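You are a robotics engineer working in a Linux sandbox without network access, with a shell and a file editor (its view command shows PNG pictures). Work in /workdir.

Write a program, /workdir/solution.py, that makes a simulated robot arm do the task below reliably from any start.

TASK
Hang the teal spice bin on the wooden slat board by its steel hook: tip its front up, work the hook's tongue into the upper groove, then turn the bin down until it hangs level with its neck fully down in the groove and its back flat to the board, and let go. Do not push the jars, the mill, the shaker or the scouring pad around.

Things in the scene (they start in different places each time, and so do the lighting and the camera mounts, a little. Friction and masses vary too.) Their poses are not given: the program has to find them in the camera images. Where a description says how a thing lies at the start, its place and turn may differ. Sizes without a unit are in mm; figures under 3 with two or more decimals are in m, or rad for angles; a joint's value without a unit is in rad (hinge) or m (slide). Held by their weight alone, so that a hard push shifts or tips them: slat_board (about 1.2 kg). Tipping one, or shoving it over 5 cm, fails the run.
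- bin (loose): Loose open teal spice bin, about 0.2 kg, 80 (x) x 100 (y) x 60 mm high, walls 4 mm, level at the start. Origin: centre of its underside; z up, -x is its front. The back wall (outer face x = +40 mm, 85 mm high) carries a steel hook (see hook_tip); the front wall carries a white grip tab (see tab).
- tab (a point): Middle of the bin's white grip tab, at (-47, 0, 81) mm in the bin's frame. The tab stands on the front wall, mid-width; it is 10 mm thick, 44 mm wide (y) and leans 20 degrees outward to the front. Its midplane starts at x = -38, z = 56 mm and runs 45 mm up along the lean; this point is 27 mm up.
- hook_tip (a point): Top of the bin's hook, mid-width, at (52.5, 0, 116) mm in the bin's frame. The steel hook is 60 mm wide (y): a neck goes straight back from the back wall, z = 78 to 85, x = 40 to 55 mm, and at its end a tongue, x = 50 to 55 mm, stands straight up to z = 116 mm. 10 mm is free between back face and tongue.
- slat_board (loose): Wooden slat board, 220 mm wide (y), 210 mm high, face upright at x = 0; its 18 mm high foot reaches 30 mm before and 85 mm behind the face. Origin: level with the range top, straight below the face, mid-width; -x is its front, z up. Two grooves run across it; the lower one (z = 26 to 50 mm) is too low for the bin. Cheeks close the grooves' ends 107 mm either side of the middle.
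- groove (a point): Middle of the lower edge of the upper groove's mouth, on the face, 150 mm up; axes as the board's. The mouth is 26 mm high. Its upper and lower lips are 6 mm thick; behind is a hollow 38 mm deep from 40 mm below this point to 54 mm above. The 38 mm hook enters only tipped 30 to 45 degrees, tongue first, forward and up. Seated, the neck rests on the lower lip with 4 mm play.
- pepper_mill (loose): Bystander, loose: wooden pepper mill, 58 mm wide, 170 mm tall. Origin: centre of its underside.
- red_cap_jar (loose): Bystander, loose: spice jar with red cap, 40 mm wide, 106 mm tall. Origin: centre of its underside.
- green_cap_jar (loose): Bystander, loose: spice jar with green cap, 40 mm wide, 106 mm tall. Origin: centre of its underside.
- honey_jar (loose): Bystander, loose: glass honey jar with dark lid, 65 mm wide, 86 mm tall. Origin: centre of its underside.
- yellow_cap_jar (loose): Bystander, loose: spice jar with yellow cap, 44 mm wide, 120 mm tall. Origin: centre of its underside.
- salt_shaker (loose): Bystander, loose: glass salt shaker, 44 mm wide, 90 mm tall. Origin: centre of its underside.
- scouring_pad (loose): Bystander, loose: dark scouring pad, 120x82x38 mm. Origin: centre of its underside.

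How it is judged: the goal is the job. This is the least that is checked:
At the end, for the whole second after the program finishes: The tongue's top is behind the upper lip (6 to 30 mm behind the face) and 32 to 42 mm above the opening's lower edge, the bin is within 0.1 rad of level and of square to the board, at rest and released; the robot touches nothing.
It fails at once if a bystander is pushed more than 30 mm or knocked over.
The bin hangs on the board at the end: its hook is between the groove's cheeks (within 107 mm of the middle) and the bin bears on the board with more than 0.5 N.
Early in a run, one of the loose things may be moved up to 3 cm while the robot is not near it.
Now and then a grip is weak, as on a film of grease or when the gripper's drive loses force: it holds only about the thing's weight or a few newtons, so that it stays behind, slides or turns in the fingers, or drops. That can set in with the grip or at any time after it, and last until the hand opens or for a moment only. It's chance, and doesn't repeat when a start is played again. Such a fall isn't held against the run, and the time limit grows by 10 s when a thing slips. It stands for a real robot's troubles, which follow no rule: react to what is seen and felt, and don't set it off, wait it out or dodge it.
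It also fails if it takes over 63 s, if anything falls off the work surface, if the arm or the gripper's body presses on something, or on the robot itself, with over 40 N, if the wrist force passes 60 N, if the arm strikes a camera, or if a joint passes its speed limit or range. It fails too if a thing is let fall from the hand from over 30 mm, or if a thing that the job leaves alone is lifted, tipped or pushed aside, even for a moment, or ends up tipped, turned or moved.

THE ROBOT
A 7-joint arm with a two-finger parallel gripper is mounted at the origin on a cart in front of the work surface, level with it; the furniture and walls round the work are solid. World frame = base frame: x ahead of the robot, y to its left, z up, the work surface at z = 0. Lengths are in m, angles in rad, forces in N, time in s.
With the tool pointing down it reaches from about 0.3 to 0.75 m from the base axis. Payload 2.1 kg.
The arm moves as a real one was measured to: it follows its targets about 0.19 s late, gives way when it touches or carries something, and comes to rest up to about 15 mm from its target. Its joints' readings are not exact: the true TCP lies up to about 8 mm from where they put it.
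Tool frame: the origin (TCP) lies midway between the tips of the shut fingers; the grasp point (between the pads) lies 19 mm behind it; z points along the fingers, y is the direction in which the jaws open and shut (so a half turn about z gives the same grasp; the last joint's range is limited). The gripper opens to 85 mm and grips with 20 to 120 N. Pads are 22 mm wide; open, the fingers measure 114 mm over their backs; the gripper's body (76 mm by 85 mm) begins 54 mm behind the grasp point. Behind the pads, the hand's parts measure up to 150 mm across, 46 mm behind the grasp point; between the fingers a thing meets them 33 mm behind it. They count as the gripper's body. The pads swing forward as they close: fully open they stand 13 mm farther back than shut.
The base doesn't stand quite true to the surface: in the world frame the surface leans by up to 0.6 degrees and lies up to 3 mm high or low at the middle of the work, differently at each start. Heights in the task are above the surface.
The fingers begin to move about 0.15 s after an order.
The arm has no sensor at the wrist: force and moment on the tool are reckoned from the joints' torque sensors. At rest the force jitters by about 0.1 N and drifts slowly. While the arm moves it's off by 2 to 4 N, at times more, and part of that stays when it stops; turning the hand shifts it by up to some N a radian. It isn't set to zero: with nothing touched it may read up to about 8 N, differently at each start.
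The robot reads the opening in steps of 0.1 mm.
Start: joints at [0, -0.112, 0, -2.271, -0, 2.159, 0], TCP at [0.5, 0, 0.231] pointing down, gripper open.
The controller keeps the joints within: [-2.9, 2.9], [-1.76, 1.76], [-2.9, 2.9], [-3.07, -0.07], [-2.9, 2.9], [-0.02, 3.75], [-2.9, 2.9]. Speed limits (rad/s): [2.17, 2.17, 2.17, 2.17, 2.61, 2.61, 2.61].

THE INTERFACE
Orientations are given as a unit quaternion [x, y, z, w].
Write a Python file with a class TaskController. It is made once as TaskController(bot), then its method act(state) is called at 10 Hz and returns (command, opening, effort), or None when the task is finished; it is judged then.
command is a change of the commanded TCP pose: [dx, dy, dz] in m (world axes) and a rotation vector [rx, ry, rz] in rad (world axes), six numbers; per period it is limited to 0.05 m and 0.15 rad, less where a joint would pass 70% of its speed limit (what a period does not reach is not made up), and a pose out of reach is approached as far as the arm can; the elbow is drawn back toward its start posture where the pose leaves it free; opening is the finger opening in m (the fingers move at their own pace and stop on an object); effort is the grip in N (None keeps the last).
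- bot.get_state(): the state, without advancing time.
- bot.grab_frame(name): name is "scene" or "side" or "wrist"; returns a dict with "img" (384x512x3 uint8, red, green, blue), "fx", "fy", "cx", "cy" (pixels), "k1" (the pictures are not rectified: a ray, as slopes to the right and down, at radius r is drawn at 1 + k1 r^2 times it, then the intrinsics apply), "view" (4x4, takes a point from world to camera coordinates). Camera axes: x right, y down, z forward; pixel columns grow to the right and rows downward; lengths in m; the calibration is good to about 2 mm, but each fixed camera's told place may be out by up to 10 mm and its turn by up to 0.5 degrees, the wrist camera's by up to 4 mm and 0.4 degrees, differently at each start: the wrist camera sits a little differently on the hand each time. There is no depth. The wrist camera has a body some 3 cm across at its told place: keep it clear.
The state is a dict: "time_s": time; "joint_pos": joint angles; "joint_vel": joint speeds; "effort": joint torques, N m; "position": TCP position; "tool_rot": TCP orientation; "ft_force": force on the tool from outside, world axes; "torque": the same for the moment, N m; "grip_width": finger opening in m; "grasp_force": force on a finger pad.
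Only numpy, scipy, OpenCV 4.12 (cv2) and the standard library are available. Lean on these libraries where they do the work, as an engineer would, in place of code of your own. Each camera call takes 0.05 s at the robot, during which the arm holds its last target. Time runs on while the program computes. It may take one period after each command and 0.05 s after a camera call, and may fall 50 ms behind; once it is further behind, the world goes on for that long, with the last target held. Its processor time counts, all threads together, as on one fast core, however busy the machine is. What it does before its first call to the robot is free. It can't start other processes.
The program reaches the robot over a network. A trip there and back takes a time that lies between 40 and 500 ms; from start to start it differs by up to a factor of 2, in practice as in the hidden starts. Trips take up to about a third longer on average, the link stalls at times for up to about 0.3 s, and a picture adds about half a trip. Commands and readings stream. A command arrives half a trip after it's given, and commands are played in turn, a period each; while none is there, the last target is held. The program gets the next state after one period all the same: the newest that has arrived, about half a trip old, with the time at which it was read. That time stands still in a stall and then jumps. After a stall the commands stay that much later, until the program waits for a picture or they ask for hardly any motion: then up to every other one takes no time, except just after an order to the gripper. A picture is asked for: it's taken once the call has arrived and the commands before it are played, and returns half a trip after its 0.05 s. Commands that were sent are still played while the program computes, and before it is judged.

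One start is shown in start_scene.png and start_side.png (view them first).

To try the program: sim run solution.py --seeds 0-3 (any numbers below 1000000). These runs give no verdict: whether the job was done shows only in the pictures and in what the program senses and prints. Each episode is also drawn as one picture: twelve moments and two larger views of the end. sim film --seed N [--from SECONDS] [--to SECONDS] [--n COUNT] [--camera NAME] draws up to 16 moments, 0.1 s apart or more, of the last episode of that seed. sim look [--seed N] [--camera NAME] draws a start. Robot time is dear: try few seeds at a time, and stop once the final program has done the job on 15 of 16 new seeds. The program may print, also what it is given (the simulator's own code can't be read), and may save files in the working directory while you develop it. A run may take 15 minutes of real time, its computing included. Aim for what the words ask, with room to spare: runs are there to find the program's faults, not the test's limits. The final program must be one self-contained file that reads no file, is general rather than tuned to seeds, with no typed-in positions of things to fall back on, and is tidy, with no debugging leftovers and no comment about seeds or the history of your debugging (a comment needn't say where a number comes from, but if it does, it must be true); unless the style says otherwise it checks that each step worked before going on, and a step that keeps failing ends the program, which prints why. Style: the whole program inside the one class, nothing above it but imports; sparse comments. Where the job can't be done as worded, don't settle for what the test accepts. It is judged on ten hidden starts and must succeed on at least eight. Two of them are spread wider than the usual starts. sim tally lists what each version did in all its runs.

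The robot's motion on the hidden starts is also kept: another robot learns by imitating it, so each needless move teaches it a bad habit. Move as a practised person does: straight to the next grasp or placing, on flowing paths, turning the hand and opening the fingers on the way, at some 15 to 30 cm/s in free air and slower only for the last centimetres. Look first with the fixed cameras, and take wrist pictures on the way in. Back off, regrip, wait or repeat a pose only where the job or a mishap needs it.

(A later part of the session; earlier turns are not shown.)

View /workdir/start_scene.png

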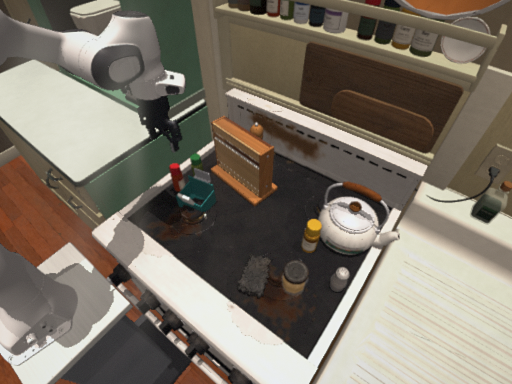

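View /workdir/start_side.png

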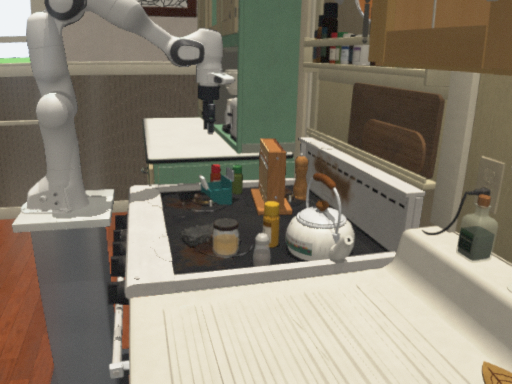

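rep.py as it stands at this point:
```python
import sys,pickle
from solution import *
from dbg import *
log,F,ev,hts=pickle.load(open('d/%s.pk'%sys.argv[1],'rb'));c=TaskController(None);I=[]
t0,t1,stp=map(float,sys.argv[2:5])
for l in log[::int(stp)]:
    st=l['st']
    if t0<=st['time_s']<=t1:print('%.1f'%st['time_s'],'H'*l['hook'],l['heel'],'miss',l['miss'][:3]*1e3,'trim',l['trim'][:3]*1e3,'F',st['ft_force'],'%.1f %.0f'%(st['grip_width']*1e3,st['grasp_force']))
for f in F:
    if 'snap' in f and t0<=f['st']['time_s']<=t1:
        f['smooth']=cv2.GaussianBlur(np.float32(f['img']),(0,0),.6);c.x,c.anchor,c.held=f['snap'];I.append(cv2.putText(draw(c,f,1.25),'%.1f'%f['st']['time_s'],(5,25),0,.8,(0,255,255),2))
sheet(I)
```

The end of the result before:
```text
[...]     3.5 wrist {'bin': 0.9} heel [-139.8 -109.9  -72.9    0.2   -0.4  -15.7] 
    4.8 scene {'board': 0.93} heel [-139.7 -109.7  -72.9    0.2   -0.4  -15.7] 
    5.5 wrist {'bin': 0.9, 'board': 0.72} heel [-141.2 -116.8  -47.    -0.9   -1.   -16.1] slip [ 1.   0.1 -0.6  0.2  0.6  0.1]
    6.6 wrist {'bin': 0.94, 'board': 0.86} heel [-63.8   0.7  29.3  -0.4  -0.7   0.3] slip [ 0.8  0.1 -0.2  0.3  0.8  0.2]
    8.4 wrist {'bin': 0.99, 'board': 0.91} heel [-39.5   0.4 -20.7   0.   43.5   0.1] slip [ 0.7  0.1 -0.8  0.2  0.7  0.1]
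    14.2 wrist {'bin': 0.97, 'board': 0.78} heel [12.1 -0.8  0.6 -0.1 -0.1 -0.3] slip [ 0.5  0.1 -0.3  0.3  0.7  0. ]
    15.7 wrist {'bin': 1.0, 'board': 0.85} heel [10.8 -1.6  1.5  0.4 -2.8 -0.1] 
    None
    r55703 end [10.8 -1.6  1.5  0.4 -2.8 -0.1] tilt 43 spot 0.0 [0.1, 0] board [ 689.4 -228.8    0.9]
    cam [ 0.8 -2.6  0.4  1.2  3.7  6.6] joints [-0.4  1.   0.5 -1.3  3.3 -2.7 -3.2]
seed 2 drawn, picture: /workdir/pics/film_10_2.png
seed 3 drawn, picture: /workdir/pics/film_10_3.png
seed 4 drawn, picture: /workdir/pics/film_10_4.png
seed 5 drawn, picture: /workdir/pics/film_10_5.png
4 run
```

```bash
cd /workdir; python3 rep.py r56902 4 99 3; cp t.png a.png; python3 rep.py r56666 2.5 99 1; cp t.png b.png;  python3 rep.py r56821 5 99 300
```

View /workdir/a.png

View /workdir/b.png

View /workdir/t.png

```text
4.0  [ -84.3 -177.1  -73.4    0.3   -0.6  -42. ] miss [-0.7 -0.7  0.1] trim [ 1.3 -1.8  2.2] F [-1.9 -0.8  0.2] 40.0 0
4.3  [ -84.3 -177.1  -73.4    0.3   -0.6  -42. ] miss [ 1.8 -1.1  0.4] trim [ 1.8 -2.1  2.4] F [-1.3 -0.2 -0.2] 40.0 0
4.6  [ -84.3 -177.1  -73.4    0.3   -0.6  -42. ] miss [ 0.3 -0.9  2.2] trim [ 2.3 -2.6  2.9] F [-1.4  0.6  0.2] 40.0 0
5.2  [ -99.6 -196.4  -73.9    0.4   -0.5  -42.6] miss [-0.5 -0.5  2.5] trim [ 2.3 -2.7  3.2] F [-1.3  0.5 -0.3] 9.0 79
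5.5  [ -97.  -207.8  -25.7   -0.3   -2.1  -42. ] miss [-0.6 -0.5  2.3] trim [ 2.2 -2.8  3.6] F [-1.9 -0.  -4.6] 9.0 79
6.1  [ -95.  -198.1  -22.3   -0.2   -1.6  -40.1] miss [-3.9  4.5 -2.5] trim [ 1.9 -2.5  3.3] F [-2.4 -1.9 -5.8] 9.0 79
6.4  [ -79.8 -135.3   13.8    0.2   -0.6  -27.3] miss [-4.7  0.5 -2.8] trim [ 1.6 -2.5  3.3] F [-1.8 -1.8 -2.8] 9.0 79
6.7  [-74.3 -53.2  23.5  -0.4  -0.  -10. ] miss [ 1.4  0.3 -1.1] trim [ 1.7 -2.4  3. ] F [-1.8 -3.3 -4.9] 9.0 79
7.2  [-63.9   3.7  27.1  -1.3  -0.4   1.3] miss [-2.2  1.7 -0.9] trim [ 1.5 -2.2  2.8] F [-3.5 -1.9 -3.1] 9.0 79
7.5  [-56.8  15.9  21.1  -0.8   6.1   3.6] miss [-1.4 -1.  -1.8] trim [ 1.2 -2.2  2.7] F [-3.3 -1.1 -5. ] 9.0 79
7.8  [-51.4  17.4  10.2  -0.1  19.7   3.3] miss [ 0.6 -3.2 -5.5] trim [ 1.2 -2.6  2.2] F [-3.2 -1.5 -4.5] 9.0 79
8.1  [-43.7   7.6  -4.8   0.1  34.3   1.7] miss [-1.7 -1.5 -4.4] trim [ 0.9 -3.2  1.2] F [-1.5  0.4 -2.5] 9.0 79
8.4  [-40.8  -3.  -21.1   0.   43.1   0.1] miss [-3.7  2.5  3.3] trim [-0.2 -2.6  1.6] F [-1.9 -1.  -3.2] 9.0 79
8.8 H [-40.9  -1.  -19.1  -0.2  43.4  -0. ] miss [-2.5  0.6  0.8] trim [-1.2 -2.1  2.3] F [-0.1 -2.4 -4.6] 9.0 79
9.1 H [-41.9  -2.2 -17.2  -0.4  43.4  -0.2] miss [ 0.3  1.7 -0.6] trim [-1.3 -1.6  2.1] F [-0.2 -1.7 -4.8] 9.0 79
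9.4 H [-32.4  -1.3 -13.9  -0.7  42.8  -0.1] miss [ 0.3  0.8 -1.3] trim [-1.1 -1.   1.6] F [-2.4 -2.2 -3.6] 9.0 79
9.6 H [-26.2  -0.6 -13.   -0.5  42.8  -0.2] miss [ 0.4  0.2 -0.6] trim [-1.  -1.   1.4] F [-3.2 -2.  -2.8] 9.0 79
10.0 H [-18.7  -1.6 -11.1  -0.2  42.9  -0.5] miss [0.3 0.9 0.5] trim [-0.9 -0.6  1.5] F [-3.1 -1.6 -3.7] 9.0 79
10.3 H [-13.4  -1.6  -7.5  -0.3  43.   -0.4] miss [0.5 1.  0.1] trim [-0.7 -0.2  1.6] F [-2.1 -2.  -5. ] 9.0 79
10.6 H [-9.3 -0.7 -3.9 -0.2 43.  -0.2] miss [0.6 0.5 0.3] trim [-0.5  0.1  1.7] F [-2.2 -2.2 -5. ] 9.0 79
10.9 H [-6.1 -0.3  0.1  0.1 43.  -0.1] miss [0.6 0.3 0.2] trim [-0.2  0.2  1.9] F [-1.7 -2.6 -5.2] 9.0 79
11.2 H [-1.4  0.6  3.1  0.2 42.5 -0.2] miss [ 0.2 -0.8 -0. ] trim [0.  0.3 1.9] F [-2.  -2.6 -3.3] 9.0 79
11.5 H [ 5.3  0.8  3.1  0.3 39.6 -0.1] miss [-2.9 -1.5  1.2] trim [-0.9 -0.2  2.2] F [-1.8 -2.5 -2.4] 9.0 79
11.8 H [ 7.7  1.7  4.9  0.1 35.9  0.2] miss [-2.7 -1.9  0.1] trim [-1.9 -0.9  2.4] F [-0.2 -2.  -1.7] 9.0 79
12.1 H [ 8.7  1.2  5.5  0.1 31.4  0.2] miss [-1.2 -1.1 -0.1] trim [-2.4 -1.3  2.4] F [-0.2 -1.1 -3. ] 9.0 79
12.4 H [ 9.2  0.8  5.3  0.3 25.2  0.2] miss [ 0.3 -0.5  0.1] trim [-2.5 -1.6  2.4] F [-0.6 -1.7 -2.5] 9.0 79
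12.7 H [ 8.8  0.7  5.3  0.3 19.2  0.1] miss [ 2.1 -0.3 -0.1] trim [-2.  -1.7  2.3] F [-1.  -2.3 -2. ] 9.0 79
13.0 H [ 9.4  0.1  4.7  0.3 13.7  0.1] miss [ 2.1  0.1 -0. ] trim [-1.3 -1.7  2.3] F [-1.4 -1.3 -2.6] 9.0 79
13.3 H [10.6 -0.   4.2  0.4  8.1  0. ] miss [1.5 0.  0.3] trim [-0.7 -1.6  2.4] F [-1.8 -1.7 -2. ] 9.0 79
13.6 H [11.3  0.8  3.3  0.4  2.8  0.1] miss [ 1.6 -0.7  0.3] trim [-0.1 -1.9  2.6] F [-2.  -1.1 -3.1] 9.0 79
13.9  [11.7  0.3  2.9  0.2  0.3  0. ] miss [ 2.  -0.1 -0.4] trim [ 0.1 -2.   2.6] F [-1.3 -1.4 -3.4] 9.0 79
14.2  [11.7 -0.   1.7 -0.  -0.1  0. ] miss [ 2.7  0.5 -0.6] trim [ 0.1 -2.   2.6] F [-3.2 -0.9 -1.8] 9.0 79
14.8  [12.1 -0.4  1.7 -0.2 -0.2 -0.3] miss [ 3.1  0.8 -2.4] trim [ 0.1 -2.   2.6] F [-4.3 -0.5  0.2] 9.0 79
15.1  [12.1 -0.4  1.7 -0.2 -0.2 -0.3] miss [2.6 0.7 0.6] trim [ 0.8 -1.8  2.3] F [-1.  -0.6 -2.1] 40.0 0
15.4  [12.1 -0.4  1.7 -0.2 -0.2 -0.3] miss [-1.3  0.5 -0.3] trim [ 1.  -1.7  2.4] F [-0.3 -0.2 -4.7] 40.0 0
15.7  [12.1 -0.4  1.7 -0.2 -0.2 -0.3] miss [-4.5 -0.7 -1.5] trim [-0.1 -1.9  2. ] F [-1.2 -0.6 -2.8] 40.0 0
2.5  [-191.5  -52.   -72.9   -0.    -0.4   -8.7] miss [ 2.9 -3.7  0.6] trim [ 0.9 -1.2  1.1] F [-1.1  5.  -0.8] 40.0 0
2.7  [-191.8  -52.1  -72.5   -0.2   -0.2   -8.6] miss [ 2.9 -3.7  0.6] trim [ 0.9 -1.2  1.1] F [-0.9  4.8  0.3] 40.0 0
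3.0  [-191.8  -52.1  -72.5   -0.2   -0.2   -8.6] miss [ 4.2 -1.4  1.7] trim [ 1.1 -1.2  1.2] F [-1.2  3.6  0.7] 40.0 0
3.1  [-191.8  -52.1  -72.5   -0.2   -0.2   -8.6] miss [ 5.  -2.   1.7] trim [ 1.3 -1.3  1.3] F [-1.3  3.6  0.4] 40.0 0
3.2  [-191.8  -52.1  -72.5   -0.2   -0.2   -8.6] miss [ 4.6 -1.8  1.8] trim [ 1.5 -1.4  1.4] F [-1.1  4.1  1.5] 40.0 0
3.3  [-191.8  -52.2  -72.3   -0.2   -0.2   -8.6] miss [ 4.6 -1.8  1.8] trim [ 1.5 -1.4  1.4] F [-1.2  4.5  3.2] 40.0 0
3.7  [-191.8  -52.2  -72.3   -0.2   -0.2   -8.6] miss [-0.3 -3.5  1.6] trim [ 1.5 -1.7  1.5] F [ 0.5  5.3 -1. ] 40.0 0
3.8  [-191.8  -52.2  -72.3   -0.2   -0.2   -8.6] miss [-0.7 -4.2  0.3] trim [ 1.4 -2.2  1.6] F [-0.8  5.1 -0.8] 40.0 0
3.9  [-191.8  -52.2  -72.3   -0.2   -0.2   -8.6] miss [-2.1 -3.2 -0.1] trim [ 1.2 -2.5  1.6] F [-1.3  5.5  0.2] 40.0 0
4.0  [-191.8  -52.2  -72.3   -0.2   -0.2   -8.6] miss [-2.7 -0.8 -0.7] trim [ 0.9 -2.6  1.5] F [-1.3  5.6 -0.1] 40.0 0
4.0  [-191.8  -52.2  -72.3   -0.2   -0.2   -8.6] miss [-2.7 -0.8 -0.7] trim [ 0.9 -2.6  1.5] F [-1.3  5.6 -0.1] 40.0 0
4.0  [-191.8  -52.2  -72.3   -0.2   -0.2   -8.6] miss [-2.7 -0.8 -0.7] trim [ 0.9 -2.6  1.5] F [-1.3  5.6 -0.1] 40.0 0
4.3  [-191.8  -52.2  -72.3   -0.2   -0.2   -8.6] miss [1.2 1.4 0.2] trim [ 1.  -2.4  1.5] F [-0.3  3.6 -0.1] 40.0 0
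4.4  [-191.8  -52.2  -72.3   -0.2   -0.2   -8.6] miss [3.3 1.6 0.5] trim [ 1.5 -2.2  1.6] F [-0.4  2.6 -0.1] 40.0 0
4.5  [-191.8  -52.2  -72.3   -0.2   -0.2   -8.6] miss [2.6 0.3 0.6] trim [ 1.9 -2.1  1.7] F [-0.9  3.7  0.3] 40.0 0
4.6  [-191.8  -52.2  -72.3   -0.2   -0.2   -8.6] miss [ 2.4 -0.2  0.2] trim [ 2.2 -2.2  1.7] F [-0.9  4.1  0. ] 40.0 0
4.7  [-191.8  -52.2  -72.3   -0.2   -0.2   -8.6] miss [3.2 1.2 0.5] trim [ 2.7 -2.   1.8] F [-0.6  4.7 -0.2] 40.0 0
4.8  [-191.8  -52.2  -72.3   -0.2   -0.2   -8.6] miss [4.2 2.6 0.4] trim [ 3.3 -1.6  1.8] F [-0.5  4.3 -0. ] 40.0 0
4.9  [-191.8  -52.2  -72.3   -0.2   -0.2   -8.6] miss [4.3 2.9 0.2] trim [ 3.9 -1.2  1.9] F [-0.1  5.1  0.1] 40.0 0
5.0  [-191.8  -52.2  -72.3   -0.2   -0.2   -8.6] miss [ 4.3  6.2 -0.1] trim [ 4.5 -0.6  1.8] F [-0.7  5.1 -0.8] 40.0 0
5.1  [-191.8  -52.2  -72.3   -0.2   -0.2   -8.6] miss [ 3.7  7.3 -2.3] trim [5.1 0.  1.5] F [-0.9  5.3 -1.5] 40.0 0
5.2  [-191.8  -52.2  -72.3   -0.2   -0.2   -8.6] miss [ 3.9  5.8 -7.1] trim [5.7 0.6 0.9] F [-1.1  4.4 -2. ] 40.0 0
5.3  [-191.6  -52.   -72.7   -0.2   -0.3   -8.6] miss [ 3.9  5.8 -7.1] trim [5.7 0.6 0.9] F [-0.5  3.4 -0.5] 40.0 0
5.8  [-189.2  -53.3  -71.1   -0.1   -0.7   -9.2] miss [-1.8 -3.5 -6. ] trim [5.4 0.1 0.3] F [-0.9  2.5 -2.6] 9.0 79
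5.9  [-189.   -52.   -71.2   -0.    -0.7   -9.1] miss [-2.3 -3.9 -3.1] trim [ 5.2 -0.2  0. ] F [-1.3  3.7 -1.3] 9.0 79
6.0  [-188.8  -54.1  -71.3    0.    -0.7   -9.3] miss [-2.5 -1.5  0.5] trim [ 5.  -0.4  0.1] F [-0.8  5.9 -2.3] 9.0 79
6.1  [-187.4  -58.   -71.2   -0.    -0.6   -9.5] miss [-3.3  2.3 -0.4] trim [ 4.8 -0.2  0.1] F [-0.8  4.3 -3.1] 9.0 79
6.2  [-186.3  -50.6  -45.5   -1.9   -1.4   -9.3] miss [-3.3  2.3 -0.4] trim [ 4.8 -0.2  0.1] F [-0.4  4.3 -3.9] 9.0 79
```

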